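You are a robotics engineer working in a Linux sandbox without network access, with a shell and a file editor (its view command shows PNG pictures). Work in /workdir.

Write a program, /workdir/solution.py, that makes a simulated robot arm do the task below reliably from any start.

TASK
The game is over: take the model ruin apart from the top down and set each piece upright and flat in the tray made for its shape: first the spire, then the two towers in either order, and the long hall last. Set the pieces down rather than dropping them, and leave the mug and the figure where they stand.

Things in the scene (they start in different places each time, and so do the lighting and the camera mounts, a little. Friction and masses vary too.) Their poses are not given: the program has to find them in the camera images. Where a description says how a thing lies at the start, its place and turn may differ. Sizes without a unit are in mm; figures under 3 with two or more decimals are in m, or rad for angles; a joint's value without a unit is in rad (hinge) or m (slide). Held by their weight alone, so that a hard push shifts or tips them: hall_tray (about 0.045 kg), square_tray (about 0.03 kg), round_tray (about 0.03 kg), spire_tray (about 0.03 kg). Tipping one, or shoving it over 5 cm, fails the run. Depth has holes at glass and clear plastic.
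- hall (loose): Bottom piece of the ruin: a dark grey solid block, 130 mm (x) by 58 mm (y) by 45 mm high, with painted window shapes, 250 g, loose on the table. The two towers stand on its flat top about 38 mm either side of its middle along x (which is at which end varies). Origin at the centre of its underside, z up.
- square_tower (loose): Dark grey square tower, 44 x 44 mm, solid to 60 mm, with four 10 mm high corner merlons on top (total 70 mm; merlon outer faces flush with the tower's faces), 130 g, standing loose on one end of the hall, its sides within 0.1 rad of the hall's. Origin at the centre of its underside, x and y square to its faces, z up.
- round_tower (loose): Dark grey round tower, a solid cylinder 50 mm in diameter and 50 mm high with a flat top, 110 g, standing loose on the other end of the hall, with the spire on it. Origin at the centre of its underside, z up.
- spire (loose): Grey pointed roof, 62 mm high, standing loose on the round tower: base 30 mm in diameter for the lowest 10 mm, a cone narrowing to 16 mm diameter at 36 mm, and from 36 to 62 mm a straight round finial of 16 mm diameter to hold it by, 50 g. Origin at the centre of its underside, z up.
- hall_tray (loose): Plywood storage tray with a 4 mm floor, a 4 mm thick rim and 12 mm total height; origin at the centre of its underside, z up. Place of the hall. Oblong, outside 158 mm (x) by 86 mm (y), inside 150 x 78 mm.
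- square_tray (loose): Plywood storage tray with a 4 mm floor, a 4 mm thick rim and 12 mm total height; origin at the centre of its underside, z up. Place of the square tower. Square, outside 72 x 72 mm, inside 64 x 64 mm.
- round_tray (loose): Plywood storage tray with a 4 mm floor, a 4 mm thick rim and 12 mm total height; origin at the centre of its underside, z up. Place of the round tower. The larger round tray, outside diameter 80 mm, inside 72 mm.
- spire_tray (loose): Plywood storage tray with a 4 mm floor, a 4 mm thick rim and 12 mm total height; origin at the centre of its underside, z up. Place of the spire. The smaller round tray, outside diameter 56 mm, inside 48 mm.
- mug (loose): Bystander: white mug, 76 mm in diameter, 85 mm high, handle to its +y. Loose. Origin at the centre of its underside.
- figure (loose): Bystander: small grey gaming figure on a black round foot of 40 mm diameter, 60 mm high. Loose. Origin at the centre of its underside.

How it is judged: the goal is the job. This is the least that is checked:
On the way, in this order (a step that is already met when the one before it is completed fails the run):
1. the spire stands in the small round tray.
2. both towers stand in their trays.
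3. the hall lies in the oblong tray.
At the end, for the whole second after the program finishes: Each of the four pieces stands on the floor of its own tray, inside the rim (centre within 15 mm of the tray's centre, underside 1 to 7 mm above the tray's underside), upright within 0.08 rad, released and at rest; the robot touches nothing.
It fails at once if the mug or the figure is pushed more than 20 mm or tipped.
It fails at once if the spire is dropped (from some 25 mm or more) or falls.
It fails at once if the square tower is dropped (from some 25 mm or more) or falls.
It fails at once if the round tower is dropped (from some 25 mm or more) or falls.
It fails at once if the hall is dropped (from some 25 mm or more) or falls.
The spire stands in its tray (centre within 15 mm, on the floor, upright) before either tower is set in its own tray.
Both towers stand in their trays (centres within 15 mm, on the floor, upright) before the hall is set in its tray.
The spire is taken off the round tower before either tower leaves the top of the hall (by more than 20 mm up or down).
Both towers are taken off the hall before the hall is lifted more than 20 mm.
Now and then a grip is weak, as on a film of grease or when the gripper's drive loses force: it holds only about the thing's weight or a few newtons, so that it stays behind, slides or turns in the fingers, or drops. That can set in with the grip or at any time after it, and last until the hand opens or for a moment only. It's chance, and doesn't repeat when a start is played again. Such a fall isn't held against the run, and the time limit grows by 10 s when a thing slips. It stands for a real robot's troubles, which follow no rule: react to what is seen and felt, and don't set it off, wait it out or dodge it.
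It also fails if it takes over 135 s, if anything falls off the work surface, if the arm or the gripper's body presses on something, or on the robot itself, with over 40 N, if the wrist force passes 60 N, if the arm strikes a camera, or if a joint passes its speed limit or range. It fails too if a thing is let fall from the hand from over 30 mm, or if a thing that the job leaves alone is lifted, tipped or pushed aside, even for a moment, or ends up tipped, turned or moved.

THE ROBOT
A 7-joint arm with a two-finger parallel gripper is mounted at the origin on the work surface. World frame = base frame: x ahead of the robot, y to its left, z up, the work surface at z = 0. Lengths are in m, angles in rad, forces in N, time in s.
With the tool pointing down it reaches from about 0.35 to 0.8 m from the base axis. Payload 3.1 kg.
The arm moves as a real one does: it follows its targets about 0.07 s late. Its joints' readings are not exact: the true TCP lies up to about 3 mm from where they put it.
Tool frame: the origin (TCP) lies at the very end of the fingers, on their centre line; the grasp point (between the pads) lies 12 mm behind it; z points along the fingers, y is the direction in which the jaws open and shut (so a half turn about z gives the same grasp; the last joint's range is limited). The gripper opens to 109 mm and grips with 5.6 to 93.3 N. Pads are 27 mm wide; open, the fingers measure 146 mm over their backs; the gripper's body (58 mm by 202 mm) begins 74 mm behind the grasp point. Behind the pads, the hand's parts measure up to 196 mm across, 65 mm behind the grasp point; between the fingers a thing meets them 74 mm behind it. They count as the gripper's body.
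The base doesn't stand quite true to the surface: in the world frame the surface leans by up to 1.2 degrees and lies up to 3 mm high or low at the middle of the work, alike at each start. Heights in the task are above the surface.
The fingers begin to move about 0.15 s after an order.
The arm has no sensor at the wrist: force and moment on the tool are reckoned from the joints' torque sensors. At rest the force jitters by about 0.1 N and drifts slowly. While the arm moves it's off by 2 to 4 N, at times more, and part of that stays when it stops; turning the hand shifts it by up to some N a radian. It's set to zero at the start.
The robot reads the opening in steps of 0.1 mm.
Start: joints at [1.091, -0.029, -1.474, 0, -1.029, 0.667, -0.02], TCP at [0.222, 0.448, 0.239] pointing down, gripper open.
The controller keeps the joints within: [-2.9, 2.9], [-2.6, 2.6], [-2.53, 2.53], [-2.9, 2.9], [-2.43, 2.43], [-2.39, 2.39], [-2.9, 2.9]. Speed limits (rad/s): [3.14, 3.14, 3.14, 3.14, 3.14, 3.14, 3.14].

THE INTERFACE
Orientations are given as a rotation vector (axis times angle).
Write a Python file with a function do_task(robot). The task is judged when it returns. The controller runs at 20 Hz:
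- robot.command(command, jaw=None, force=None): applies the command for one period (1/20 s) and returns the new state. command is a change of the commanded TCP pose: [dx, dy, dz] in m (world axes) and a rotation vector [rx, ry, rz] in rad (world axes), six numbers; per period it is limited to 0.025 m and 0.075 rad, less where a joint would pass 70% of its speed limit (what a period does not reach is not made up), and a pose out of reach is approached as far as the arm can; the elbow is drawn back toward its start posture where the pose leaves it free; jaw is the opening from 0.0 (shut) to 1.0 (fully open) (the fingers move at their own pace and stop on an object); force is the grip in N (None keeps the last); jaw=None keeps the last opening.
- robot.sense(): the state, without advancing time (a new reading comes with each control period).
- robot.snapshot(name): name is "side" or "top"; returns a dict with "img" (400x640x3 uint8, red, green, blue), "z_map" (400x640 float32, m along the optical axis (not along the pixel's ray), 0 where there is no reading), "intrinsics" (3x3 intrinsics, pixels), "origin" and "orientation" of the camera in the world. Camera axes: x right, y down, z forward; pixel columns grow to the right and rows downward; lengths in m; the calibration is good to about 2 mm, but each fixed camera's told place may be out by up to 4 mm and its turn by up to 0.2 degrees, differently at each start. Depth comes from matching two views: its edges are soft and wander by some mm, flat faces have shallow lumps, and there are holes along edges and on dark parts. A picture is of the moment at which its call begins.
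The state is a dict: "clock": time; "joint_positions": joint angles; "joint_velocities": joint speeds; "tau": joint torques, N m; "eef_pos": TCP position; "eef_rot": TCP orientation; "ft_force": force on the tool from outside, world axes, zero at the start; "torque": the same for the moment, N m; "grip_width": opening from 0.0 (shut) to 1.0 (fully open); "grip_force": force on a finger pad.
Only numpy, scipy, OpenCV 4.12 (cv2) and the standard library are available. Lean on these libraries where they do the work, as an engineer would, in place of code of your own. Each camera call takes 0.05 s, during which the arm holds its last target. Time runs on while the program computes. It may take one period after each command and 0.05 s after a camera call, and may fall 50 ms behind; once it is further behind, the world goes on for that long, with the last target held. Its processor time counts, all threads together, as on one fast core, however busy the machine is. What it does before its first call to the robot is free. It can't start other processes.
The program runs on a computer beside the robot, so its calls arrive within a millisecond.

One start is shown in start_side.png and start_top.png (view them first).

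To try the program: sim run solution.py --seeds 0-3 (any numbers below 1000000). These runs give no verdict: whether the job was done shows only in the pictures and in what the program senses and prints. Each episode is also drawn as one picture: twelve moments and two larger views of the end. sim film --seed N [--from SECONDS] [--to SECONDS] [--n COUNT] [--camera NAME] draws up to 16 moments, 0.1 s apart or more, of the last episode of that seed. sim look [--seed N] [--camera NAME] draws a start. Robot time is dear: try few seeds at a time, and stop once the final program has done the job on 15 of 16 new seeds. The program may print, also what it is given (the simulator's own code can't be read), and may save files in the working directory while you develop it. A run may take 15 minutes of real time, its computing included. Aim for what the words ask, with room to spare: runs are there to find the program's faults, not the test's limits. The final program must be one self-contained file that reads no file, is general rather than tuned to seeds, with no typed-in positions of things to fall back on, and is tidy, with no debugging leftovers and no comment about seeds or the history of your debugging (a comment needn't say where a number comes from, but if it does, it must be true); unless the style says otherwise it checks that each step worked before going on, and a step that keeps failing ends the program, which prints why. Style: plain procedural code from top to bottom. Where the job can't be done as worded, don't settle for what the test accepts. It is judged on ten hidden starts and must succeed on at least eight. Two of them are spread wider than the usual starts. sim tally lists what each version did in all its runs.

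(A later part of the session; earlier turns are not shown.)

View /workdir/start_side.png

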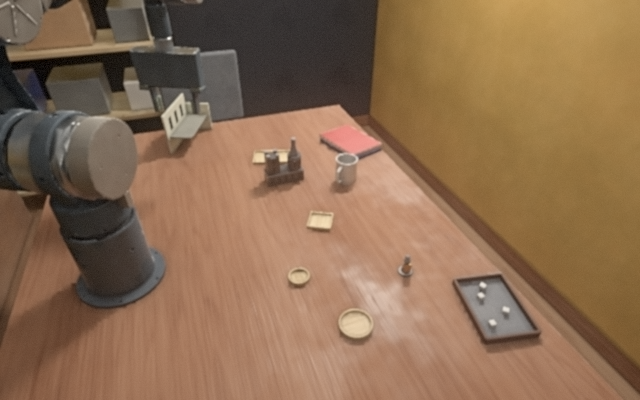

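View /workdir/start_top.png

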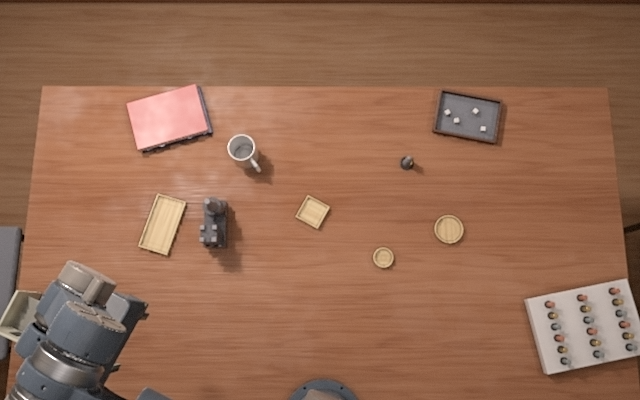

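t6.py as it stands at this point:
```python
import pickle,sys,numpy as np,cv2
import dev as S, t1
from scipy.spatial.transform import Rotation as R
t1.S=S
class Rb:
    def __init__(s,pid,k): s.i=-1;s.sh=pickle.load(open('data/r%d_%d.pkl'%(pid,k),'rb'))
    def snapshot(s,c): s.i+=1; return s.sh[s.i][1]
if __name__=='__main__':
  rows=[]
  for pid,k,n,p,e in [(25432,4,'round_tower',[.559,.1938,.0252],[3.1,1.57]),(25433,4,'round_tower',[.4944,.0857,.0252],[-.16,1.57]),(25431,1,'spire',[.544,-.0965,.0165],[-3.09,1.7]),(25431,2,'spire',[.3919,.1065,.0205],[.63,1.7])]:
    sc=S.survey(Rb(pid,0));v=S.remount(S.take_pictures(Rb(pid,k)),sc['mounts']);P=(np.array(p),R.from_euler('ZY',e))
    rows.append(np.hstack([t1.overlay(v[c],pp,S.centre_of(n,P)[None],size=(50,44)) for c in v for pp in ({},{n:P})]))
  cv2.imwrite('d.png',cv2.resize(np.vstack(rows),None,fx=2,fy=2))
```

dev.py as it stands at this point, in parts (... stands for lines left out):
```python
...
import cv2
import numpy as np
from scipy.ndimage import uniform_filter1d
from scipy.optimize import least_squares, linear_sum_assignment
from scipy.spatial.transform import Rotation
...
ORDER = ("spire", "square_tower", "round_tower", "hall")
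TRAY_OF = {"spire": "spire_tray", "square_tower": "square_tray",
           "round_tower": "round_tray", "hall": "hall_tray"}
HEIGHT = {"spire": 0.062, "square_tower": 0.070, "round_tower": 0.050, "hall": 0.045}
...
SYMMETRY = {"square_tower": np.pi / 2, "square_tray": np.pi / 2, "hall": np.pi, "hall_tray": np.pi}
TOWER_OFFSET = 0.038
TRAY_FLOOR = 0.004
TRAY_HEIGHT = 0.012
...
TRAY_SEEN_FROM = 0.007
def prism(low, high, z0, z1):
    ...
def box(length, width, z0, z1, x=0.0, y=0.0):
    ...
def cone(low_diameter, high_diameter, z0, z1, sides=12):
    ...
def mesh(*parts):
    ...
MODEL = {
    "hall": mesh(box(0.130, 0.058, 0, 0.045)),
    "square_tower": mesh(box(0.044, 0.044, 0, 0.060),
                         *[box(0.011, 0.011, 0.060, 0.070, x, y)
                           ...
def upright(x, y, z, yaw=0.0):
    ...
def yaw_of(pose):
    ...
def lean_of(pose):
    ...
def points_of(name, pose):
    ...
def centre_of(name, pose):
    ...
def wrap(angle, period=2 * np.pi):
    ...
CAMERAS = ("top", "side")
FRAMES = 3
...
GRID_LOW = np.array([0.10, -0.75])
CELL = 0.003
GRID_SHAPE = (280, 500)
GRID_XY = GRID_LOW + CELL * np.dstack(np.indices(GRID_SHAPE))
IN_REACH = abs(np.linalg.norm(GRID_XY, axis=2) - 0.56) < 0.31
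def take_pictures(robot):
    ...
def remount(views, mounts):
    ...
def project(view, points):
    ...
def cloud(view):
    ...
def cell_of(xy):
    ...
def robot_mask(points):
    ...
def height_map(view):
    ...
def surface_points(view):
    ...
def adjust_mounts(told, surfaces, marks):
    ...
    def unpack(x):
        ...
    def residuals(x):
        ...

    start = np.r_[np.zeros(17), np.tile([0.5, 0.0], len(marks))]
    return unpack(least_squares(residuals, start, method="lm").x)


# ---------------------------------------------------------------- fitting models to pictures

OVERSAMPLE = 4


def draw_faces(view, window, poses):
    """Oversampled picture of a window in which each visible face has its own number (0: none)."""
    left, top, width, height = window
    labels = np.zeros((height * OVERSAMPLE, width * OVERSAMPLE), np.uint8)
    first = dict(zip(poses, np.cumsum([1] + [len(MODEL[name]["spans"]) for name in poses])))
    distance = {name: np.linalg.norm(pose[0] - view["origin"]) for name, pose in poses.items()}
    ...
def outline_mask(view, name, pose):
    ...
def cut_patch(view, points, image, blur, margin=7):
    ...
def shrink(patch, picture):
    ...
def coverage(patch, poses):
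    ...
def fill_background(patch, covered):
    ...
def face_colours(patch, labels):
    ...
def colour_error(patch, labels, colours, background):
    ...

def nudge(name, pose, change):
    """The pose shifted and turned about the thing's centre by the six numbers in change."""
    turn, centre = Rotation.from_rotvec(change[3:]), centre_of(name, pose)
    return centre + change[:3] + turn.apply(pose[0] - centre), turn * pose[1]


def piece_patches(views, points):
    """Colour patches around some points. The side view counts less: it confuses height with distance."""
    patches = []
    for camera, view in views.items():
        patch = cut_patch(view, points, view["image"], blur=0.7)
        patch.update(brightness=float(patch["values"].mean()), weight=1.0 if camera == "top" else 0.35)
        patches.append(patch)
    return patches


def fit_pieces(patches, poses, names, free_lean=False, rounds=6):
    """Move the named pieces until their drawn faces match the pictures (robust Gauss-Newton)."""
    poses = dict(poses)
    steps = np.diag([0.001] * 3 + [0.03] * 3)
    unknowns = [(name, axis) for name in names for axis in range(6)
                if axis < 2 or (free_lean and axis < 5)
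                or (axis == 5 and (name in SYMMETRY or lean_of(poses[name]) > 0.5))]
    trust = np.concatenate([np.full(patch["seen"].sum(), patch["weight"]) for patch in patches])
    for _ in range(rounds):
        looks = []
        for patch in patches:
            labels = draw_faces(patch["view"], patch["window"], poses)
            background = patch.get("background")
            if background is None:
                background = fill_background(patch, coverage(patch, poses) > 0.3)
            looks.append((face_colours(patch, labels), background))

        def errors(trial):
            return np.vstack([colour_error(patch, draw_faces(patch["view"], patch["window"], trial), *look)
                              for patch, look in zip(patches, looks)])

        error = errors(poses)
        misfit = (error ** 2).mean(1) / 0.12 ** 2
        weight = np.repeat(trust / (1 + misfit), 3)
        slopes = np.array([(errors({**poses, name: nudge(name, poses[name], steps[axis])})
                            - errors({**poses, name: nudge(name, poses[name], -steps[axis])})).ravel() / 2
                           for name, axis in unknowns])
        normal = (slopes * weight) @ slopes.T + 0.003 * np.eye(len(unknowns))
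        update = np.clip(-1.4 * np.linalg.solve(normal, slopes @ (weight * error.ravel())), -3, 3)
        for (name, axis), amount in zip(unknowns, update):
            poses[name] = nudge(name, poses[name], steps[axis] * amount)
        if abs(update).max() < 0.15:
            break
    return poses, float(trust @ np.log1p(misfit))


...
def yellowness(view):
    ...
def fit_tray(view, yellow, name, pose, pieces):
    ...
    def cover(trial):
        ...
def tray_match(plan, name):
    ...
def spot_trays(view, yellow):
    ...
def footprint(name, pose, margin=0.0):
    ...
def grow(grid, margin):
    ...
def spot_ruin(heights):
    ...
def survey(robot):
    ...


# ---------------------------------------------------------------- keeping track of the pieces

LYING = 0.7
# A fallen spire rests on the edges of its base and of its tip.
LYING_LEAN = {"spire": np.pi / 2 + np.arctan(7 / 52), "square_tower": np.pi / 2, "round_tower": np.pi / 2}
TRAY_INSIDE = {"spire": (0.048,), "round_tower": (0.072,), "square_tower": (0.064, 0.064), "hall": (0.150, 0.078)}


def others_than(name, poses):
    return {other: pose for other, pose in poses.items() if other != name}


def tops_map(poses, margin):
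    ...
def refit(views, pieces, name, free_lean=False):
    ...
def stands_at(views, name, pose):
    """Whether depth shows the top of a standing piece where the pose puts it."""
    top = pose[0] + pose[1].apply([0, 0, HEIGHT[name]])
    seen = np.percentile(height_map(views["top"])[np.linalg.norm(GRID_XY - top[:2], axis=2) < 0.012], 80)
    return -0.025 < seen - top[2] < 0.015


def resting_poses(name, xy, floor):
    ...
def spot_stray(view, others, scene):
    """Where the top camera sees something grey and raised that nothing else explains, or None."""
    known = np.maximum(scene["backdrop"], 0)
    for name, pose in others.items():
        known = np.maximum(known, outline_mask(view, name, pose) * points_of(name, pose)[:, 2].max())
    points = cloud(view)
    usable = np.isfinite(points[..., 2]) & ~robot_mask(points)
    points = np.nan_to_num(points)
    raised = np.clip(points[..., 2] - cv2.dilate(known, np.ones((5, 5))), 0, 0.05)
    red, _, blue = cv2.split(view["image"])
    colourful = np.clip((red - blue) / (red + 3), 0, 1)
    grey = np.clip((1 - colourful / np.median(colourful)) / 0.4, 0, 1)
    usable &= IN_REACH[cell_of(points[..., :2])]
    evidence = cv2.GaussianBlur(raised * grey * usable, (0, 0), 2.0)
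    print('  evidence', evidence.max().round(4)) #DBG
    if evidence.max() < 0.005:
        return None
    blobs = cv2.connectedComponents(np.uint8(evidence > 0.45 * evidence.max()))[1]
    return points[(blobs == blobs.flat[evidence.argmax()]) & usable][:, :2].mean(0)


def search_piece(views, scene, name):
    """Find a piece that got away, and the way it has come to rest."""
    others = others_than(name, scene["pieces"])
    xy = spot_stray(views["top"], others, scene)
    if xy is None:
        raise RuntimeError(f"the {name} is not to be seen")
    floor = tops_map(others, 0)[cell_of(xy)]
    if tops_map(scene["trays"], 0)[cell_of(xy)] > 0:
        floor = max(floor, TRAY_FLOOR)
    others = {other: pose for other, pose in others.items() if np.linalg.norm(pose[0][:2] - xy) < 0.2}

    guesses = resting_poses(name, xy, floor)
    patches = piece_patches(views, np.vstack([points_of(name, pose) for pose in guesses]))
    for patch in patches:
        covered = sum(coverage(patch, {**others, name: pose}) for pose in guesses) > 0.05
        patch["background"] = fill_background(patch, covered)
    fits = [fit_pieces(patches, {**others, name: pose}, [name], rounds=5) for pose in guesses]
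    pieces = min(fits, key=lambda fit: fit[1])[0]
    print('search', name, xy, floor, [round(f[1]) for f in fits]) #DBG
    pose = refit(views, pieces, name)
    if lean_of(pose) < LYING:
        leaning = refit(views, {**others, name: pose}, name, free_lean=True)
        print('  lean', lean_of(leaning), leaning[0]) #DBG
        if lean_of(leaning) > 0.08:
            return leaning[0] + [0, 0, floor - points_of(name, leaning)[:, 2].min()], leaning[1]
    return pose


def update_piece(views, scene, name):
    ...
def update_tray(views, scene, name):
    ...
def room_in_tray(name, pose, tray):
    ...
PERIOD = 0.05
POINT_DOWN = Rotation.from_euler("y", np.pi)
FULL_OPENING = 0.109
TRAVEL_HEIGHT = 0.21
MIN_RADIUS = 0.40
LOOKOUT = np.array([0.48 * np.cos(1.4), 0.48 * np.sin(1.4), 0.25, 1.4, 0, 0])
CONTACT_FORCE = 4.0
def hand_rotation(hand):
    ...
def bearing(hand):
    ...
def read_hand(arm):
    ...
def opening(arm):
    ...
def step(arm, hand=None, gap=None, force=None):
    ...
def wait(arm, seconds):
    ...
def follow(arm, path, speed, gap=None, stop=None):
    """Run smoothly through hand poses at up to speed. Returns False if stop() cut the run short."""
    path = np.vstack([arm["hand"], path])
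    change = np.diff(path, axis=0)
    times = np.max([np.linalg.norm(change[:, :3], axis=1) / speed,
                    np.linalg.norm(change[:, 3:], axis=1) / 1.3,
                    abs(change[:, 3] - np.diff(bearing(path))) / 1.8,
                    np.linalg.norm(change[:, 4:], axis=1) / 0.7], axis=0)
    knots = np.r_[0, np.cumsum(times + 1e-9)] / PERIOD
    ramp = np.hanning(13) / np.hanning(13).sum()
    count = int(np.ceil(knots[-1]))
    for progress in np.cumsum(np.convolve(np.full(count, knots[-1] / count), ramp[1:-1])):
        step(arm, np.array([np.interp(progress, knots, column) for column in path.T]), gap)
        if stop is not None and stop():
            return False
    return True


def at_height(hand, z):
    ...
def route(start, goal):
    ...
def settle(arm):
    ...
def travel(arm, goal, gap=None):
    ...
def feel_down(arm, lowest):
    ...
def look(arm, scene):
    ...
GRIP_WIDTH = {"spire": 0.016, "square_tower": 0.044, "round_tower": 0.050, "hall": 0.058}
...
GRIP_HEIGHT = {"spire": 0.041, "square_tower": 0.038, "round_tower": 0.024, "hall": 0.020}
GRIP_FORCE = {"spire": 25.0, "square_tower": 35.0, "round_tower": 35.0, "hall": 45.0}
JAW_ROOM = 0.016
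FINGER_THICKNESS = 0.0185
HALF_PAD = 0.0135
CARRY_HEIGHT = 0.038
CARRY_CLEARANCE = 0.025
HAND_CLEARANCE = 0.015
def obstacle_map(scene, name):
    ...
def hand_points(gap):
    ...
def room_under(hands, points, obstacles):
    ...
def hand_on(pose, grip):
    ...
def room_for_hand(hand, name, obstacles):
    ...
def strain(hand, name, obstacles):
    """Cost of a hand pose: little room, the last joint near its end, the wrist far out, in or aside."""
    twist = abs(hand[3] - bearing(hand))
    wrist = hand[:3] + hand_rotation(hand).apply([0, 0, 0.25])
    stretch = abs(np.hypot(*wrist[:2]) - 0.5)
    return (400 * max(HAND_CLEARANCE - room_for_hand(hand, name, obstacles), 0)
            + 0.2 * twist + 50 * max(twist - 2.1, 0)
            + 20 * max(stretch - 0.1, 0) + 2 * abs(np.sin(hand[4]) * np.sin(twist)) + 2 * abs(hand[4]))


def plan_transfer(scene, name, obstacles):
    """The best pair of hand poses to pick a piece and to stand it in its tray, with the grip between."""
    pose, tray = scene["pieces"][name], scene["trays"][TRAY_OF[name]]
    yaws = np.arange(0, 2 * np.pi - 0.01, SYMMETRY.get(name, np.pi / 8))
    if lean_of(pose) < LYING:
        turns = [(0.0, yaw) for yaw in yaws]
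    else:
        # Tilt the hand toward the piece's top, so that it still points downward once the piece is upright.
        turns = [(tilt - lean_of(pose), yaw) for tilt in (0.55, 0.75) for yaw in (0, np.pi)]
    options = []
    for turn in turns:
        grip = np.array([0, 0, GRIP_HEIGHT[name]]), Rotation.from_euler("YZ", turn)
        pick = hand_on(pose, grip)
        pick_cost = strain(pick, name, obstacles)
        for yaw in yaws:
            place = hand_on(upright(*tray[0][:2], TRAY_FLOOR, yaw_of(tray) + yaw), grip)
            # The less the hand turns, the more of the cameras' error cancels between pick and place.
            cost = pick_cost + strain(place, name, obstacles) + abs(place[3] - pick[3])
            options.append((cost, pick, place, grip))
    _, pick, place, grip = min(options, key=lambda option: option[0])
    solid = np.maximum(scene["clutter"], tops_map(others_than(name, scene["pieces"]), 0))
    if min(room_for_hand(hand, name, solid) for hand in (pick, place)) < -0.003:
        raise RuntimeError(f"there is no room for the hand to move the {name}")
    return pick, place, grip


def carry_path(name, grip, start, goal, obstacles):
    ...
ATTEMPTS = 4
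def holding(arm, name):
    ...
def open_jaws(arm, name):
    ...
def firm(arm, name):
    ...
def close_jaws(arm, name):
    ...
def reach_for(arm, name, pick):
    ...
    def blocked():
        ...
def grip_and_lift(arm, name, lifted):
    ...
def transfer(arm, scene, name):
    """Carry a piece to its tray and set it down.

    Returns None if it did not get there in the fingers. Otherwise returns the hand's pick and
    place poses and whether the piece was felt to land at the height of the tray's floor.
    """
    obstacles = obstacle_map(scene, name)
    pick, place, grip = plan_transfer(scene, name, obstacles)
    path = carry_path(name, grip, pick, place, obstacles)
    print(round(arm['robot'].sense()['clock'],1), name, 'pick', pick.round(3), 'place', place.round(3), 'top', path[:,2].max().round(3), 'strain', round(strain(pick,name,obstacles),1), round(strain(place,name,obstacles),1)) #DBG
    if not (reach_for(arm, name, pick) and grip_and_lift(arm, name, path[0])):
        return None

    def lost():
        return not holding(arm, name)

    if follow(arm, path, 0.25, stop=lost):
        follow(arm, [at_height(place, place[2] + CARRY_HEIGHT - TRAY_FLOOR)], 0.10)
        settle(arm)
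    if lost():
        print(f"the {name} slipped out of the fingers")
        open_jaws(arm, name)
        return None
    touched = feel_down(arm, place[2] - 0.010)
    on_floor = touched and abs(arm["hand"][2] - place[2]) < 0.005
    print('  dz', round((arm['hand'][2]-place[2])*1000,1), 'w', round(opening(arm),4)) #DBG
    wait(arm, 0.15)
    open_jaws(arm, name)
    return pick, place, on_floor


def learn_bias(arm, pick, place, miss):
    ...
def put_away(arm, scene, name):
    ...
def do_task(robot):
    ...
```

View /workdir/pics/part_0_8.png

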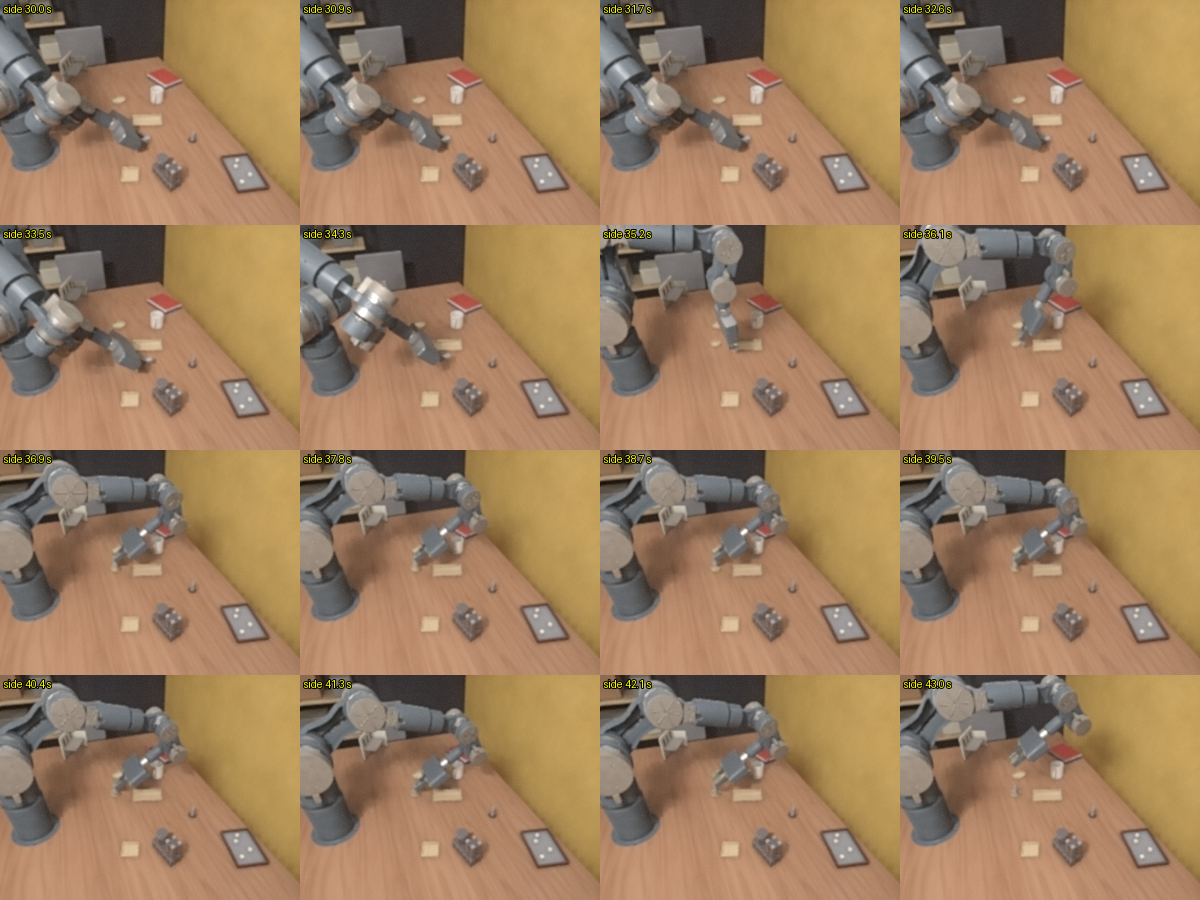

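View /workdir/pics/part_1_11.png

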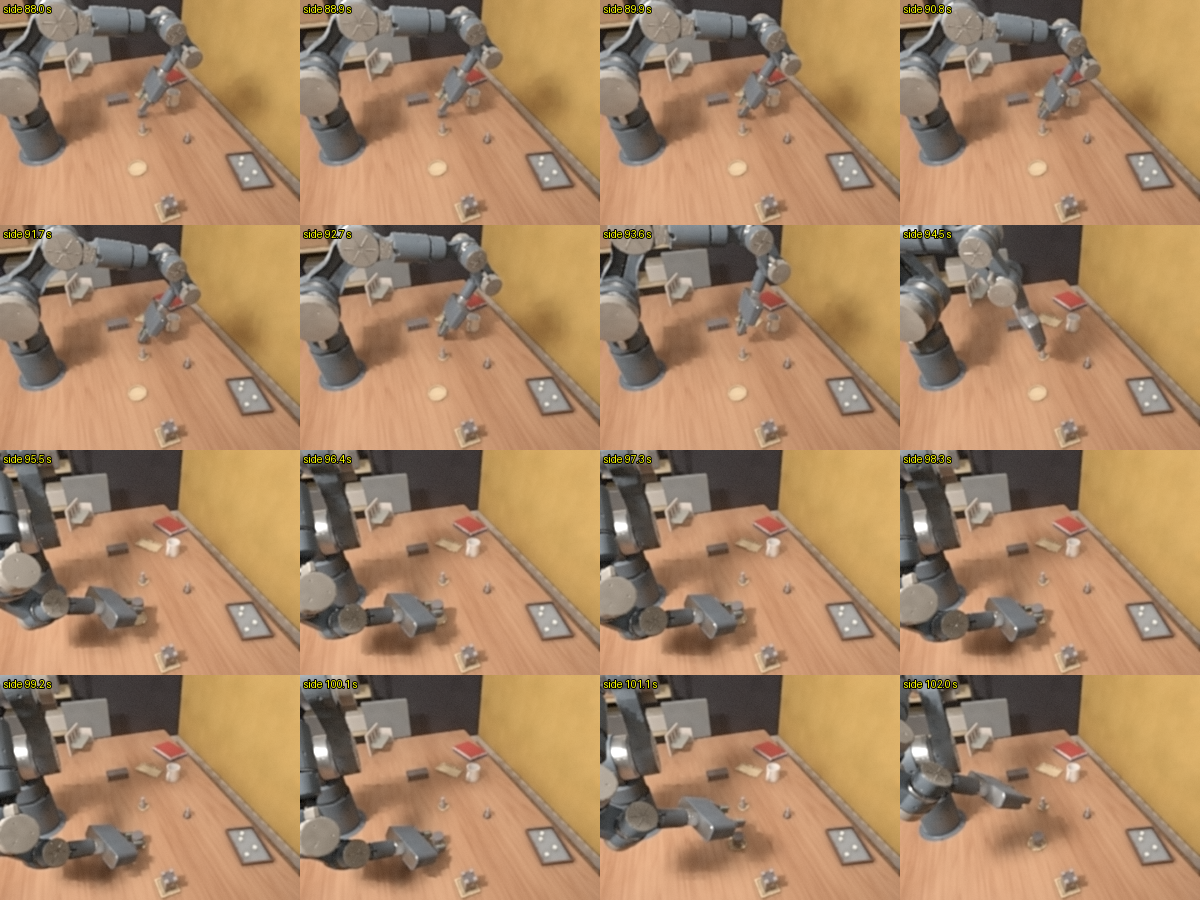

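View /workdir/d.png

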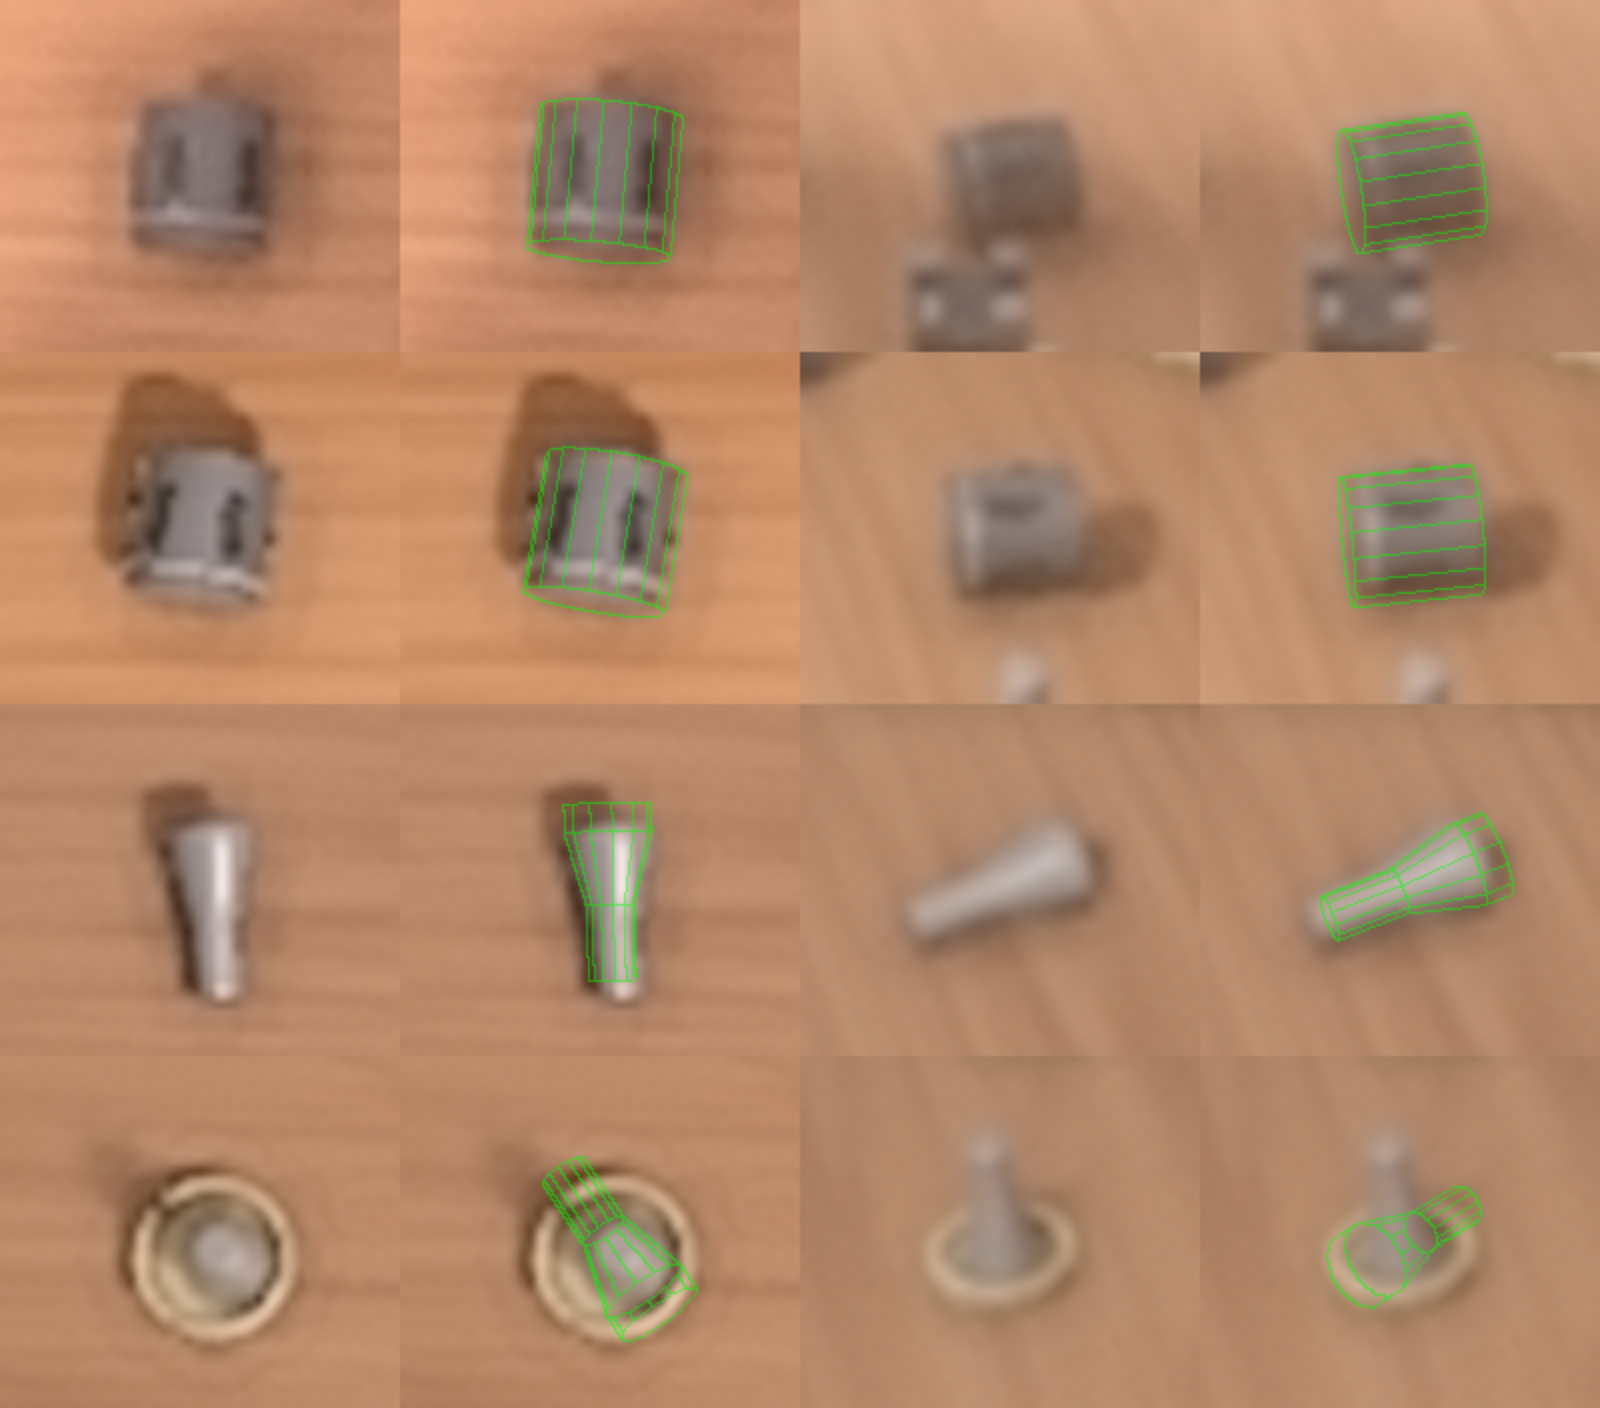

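```bash
cd /workdir; python3 - <<'E'
s=open('dev.py').read()
def rep(a,b,n=1):
    global s
    assert s.count(a)>=1,a
    s=s.replace(a,b)
rep('''def piece_patches(views, points):
    """Colour patches around some points. The side view counts less: it confuses height with distance."""
''','''def greyness(image):
    """How grey each pixel is, 0 to 1, against the wood around it. Shadows and trays stay near 0."""
    red, _, blue = cv2.split(image)
    colourful = np.clip((red - blue) / (red + 3), 0, 1)
    return np.clip((0.85 - colourful / max(np.percentile(colourful, 70), 0.05)) / 0.45, 0, 1)


def piece_patches(views, points):
    """Patches around some points to fit pieces to: both cameras' colours, and greyness from above.

    The side view counts less, because it confuses height with distance.
    """
''')
rep('''        patches.append(patch)
    return patches''','''        patches.append(patch)
    grey = cv2.merge([255 * greyness(patches[0]["values"])] * 3)
    silhouette = np.full((1, 256, 4), 255, np.uint8)
    silhouette[0, 0] = 0
    return patches + [{**patches[0], "values": grey, "blur": 1.0, "brightness": 4 * 255.0, "weight": GW,
                       "colours": silhouette, "background": np.zeros_like(grey)}]''')
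rep('OVERSAMPLE = 4\n','OVERSAMPLE = 4\nGW=2.0\n')
rep('''            labels = draw_faces(patch["view"], patch["window"], poses)
            background = patch.get("background")
''','''            colours, background = patch.get("colours"), patch.get("background")
            if colours is None:
                colours = face_colours(patch, draw_faces(patch["view"], patch["window"], poses))
''')
rep('looks.append((face_colours(patch, labels), background))','looks.append((colours, background))')
rep('''    red, _, blue = cv2.split(view["image"])
    colourful = np.clip((red - blue) / (red + 3), 0, 1)
    grey = np.clip((1 - colourful / np.median(colourful)) / 0.4, 0, 1)
''','')
rep('raised * grey * usable','raised * greyness(view["image"]) * usable')
rep('''        patch["background"] = fill_background(patch, covered)''','''        patch.setdefault("background", fill_background(patch, covered))''')
rep('''def search_piece''','''def band_end_up(view, pose):
    """The pose of the lying round tower, turned if need be so that its pale band is at the top end."""
    flipped = nudge("round_tower", pose, [0, 0, 0, 0, 0, np.pi])

    def band(trial):
        ridge = trial[1].apply([(-0.024, y, z) for z in np.arange(0.038, 0.0501, 0.002) for y in (-0.007, 0, 0.007)])
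        pixels = project(view, ridge + trial[0]).astype(np.float32).reshape(-1, 3, 2)
        profile = cv2.remap(view["image"][..., 2], pixels, None, cv2.INTER_LINEAR).mean(1)
        print('  band', profile.round()) #DBG
        return profile.max()

    return max((pose, flipped), key=band)


def search_piece''')
rep('''            return leaning[0] + [0, 0, floor - points_of(name, leaning)[:, 2].min()], leaning[1]
''','''            return leaning[0] + [0, 0, floor - points_of(name, leaning)[:, 2].min()], leaning[1]
    elif name == "round_tower":
        return band_end_up(views["top"], pose)
''')
rep('''    return -0.025 < seen - top[2] < 0.015''','''    print('  seen', name, round(seen - top[2], 4)) #DBG
    return -TOP_READS_LOW[name] < seen - top[2] < 0.015''')
rep('''TRAY_INSIDE =''','''# How far depth may read below a standing piece's top; it rounds off the spire's thin tip.
TOP_READS_LOW = {"spire": 0.034, "square_tower": 0.020, "round_tower": 0.015, "hall": 0.015}
TRAY_INSIDE =''')
rep('''    stretch = abs(np.hypot(*wrist[:2]) - 0.5)''','''    stretch = abs(np.hypot(*wrist[:2]) - 0.57)''')
rep('20 * max(stretch - 0.1, 0)','30 * max(stretch - 0.15, 0)')
rep('for tilt in (0.55, 0.75)','for tilt in (0.45, 0.6, 0.75)')
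rep('axis=1) / 0.7]','axis=1) / 0.5]')
rep('place[2] - 0.010','place[2] - 0.012')
open('dev.py','w').write(s)
E
cat > t7.py <<'E'
from t6 import *
import time
S.GW=float(sys.argv[1])
rows=[]
for pid,k,n,done in [(25431,1,'spire',0),(25431,2,'spire',0),(25431,3,'spire',0),(25431,4,'spire',0),(25432,1,'spire',0),(25432,2,'spire',0),(25432,3,'square_tower',1),(25432,4,'round_tower',2),(25432,5,'round_tower',2),(25432,6,'hall',3),(25433,1,'spire',0),(25433,2,'spire',0),(25433,4,'round_tower',2),(25433,5,'round_tower',2)]:
    sc=S.survey(Rb(pid,0));v=S.remount(S.take_pictures(Rb(pid,k)),sc['mounts'])
    for m in S.ORDER[:done]:
        tr=sc['trays'][S.TRAY_OF[m]];sc['pieces'][m]=S.upright(*tr[0][:2],.004,S.yaw_of(tr))
    print(pid,k);t=time.process_time();P=S.search_piece(v,sc,n);tr=sc['trays'][S.TRAY_OF[n]];print('   =>',((P[0]-tr[0])*1000).round(1),P[1].apply([0,0,1]).round(2),round(time.process_time()-t,2));S.stands_at(v,n,P)
    rows.append(np.hstack([t1.overlay(v[c],{S.TRAY_OF[n]:tr,n:P},S.centre_of(n,P)[None],size=(56,50)) for c in v]))
rows.append(rows[0]*0)
cv2.imwrite('d.png',cv2.resize(np.vstack([np.hstack(rows[k:k+3]) for k in range(0,15,3)]),None,fx=1.4,fy=1.4))
E
OMP_NUM_THREADS=1 python3 t7.py 2
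```

View /workdir/d.png

```text
25431 1
  evidence 0.0195
search spire [ 0.51959007 -0.10055075] 0.0 [824, 853, 876, 1004, 1229, 1116, 741, 567, 595, 1018, 1144, 1094, 882]
   => [ 125.3 -220.3   16.5] [-0.99 -0.11 -0.13] 0.5
  seen spire -0.0001
25431 2
  evidence 0.0294
search spire [0.40870931 0.12177167] 0.004 [653, 894, 819, 834, 867, 871, 874, 888, 889, 893, 910, 898, 903]
  lean 0.05698083613931154 [0.40924567 0.11940455 0.00226949]
   => [-2.2 -5.6  4. ] [0. 0. 1.] 0.57
  seen spire -0.0281
25431 3
  evidence 0.0302
search spire [0.40413453 0.11786652] 0.004 [550, 797, 779, 787, 789, 780, 763, 805, 842, 833, 822, 825, 818]
  lean 0.05065044394262895 [0.40591968 0.11461093 0.00629328]
   => [-5.4 -9.5  4. ] [0. 0. 1.] 0.52
  seen spire -0.0258
25431 4
  evidence 0.0314
search spire [0.39946101 0.11265872] 0.004 [577, 827, 804, 806, 784, 784, 815, 865, 879, 861, 822, 817, 825]
  lean 0.02912152489716669 [0.39854893 0.11067557 0.005644  ]
   => [-12.2 -13.5   4. ] [0. 0. 1.] 0.48
  seen spire -0.0255
25432 1
  evidence 0.0179
search spire [0.55949483 0.210175  ] 0.0 [621, 741, 670, 670, 765, 887, 916, 754, 435, 427, 734, 934, 916]
   => [143.3 -35.4  16.5] [-0.7  -0.7  -0.13] 0.52
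  seen spire 0.0001
25432 2
  evidence 0.0276
search spire [0.43312864 0.26283472] 0.004 [573, 839, 831, 841, 855, 909, 887, 807, 815, 837, 841, 846, 848]
  lean 0.09439800874372492 [0.43515538 0.26526611 0.00442321]
   => [4.6 6.8 5.4] [-0.06 -0.07  1.  ] 0.54
  seen spire -0.0233
25432 3
  evidence 0.0499
search square_tower [0.48659355 0.07188922] 0.004 [932, 1188, 1090, 935, 1466, 1586, 1444, 1507, 1546, 1475, 1492, 1555, 1435, 1442, 1566, 1499]
  lean 0.039026564278565073 [0.48822145 0.07286074 0.0044856 ]
   => [2.8 3.6 4. ] [0. 0. 1.] 0.78
  seen square_tower -0.0128
25432 4
  evidence 0.0467
search round_tower [0.53344138 0.19415871] 0.0 [647, 611, 750, 797, 729, 755, 697, 610, 749, 793, 723, 753, 695]
  band [88. 97. 98. 91. 79. 75. 72.]
  band [83. 84. 83. 81. 78. 77. 74.]
   => [ 60.8 512.   25.2] [-1.    0.06  0.  ] 0.59
  seen round_tower 0.0185
25432 5
  evidence 0.0477
search round_tower [ 0.49473331 -0.31943048] 0.004 [859, 995, 1046, 945, 981, 1048, 980, 996, 1046, 947, 982, 1051, 979]
  lean 0.03658920119086413 [ 0.49734492 -0.3226348   0.0056254 ]
   => [-1.9 -4.   4. ] [0. 0. 1.] 0.49
  seen round_tower -0.0022
25432 6
  evidence 0.0462
search hall [ 0.51531123 -0.11465941] 0.004 [4078, 2608, 2249, 2436, 4001, 5558, 6726, 5855]
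  lean 0.040159109579935404 [ 0.51719505 -0.12014103  0.00254634]
   => [ 2.3 -0.4  4. ] [0. 0. 1.] 0.84
  seen hall 0.0025
25433 1
  evidence 0.0163
search spire [0.53075216 0.14072545] 0.0 [641, 704, 706, 743, 913, 969, 871, 464, 443, 562, 913, 1006, 847]
   => [ 58.4 190.3  16.5] [-0.9  -0.42 -0.13] 0.65
  seen spire -0.0009
25433 2
  evidence 0.0324
search spire [ 0.48420122 -0.04576254] 0.004 [500, 749, 748, 778, 781, 729, 699, 687, 708, 758, 846, 825, 795]
  lean 0.017433256838813433 [ 0.4878216  -0.04662174  0.00795568]
   => [-1.2 -1.3  4. ] [0. 0. 1.] 0.51
  seen spire -0.0217
25433 4
  evidence 0.0464
search round_tower [0.5177478  0.08244337] 0.0 [737, 630, 804, 802, 770, 870, 662, 631, 806, 802, 768, 871, 663]
  band [129. 129. 127. 126. 122. 108.  86.]
  band [128. 138. 152. 151. 135. 119. 117.]
   => [147.6 338.6  25.2] [-0.98  0.18  0.  ] 0.48
  seen round_tower 0.0202
25433 5
  evidence 0.0486
search round_tower [ 0.3998372  -0.25859287] 0.004 [805, 922, 948, 976, 920, 956, 991, 922, 948, 975, 915, 958, 989]
  lean 0.06286825269691126 [ 0.39964541 -0.26162803  0.00614381]
   => [4.5 1.1 4. ] [0. 0. 1.] 0.53
  seen round_tower 0.006
```

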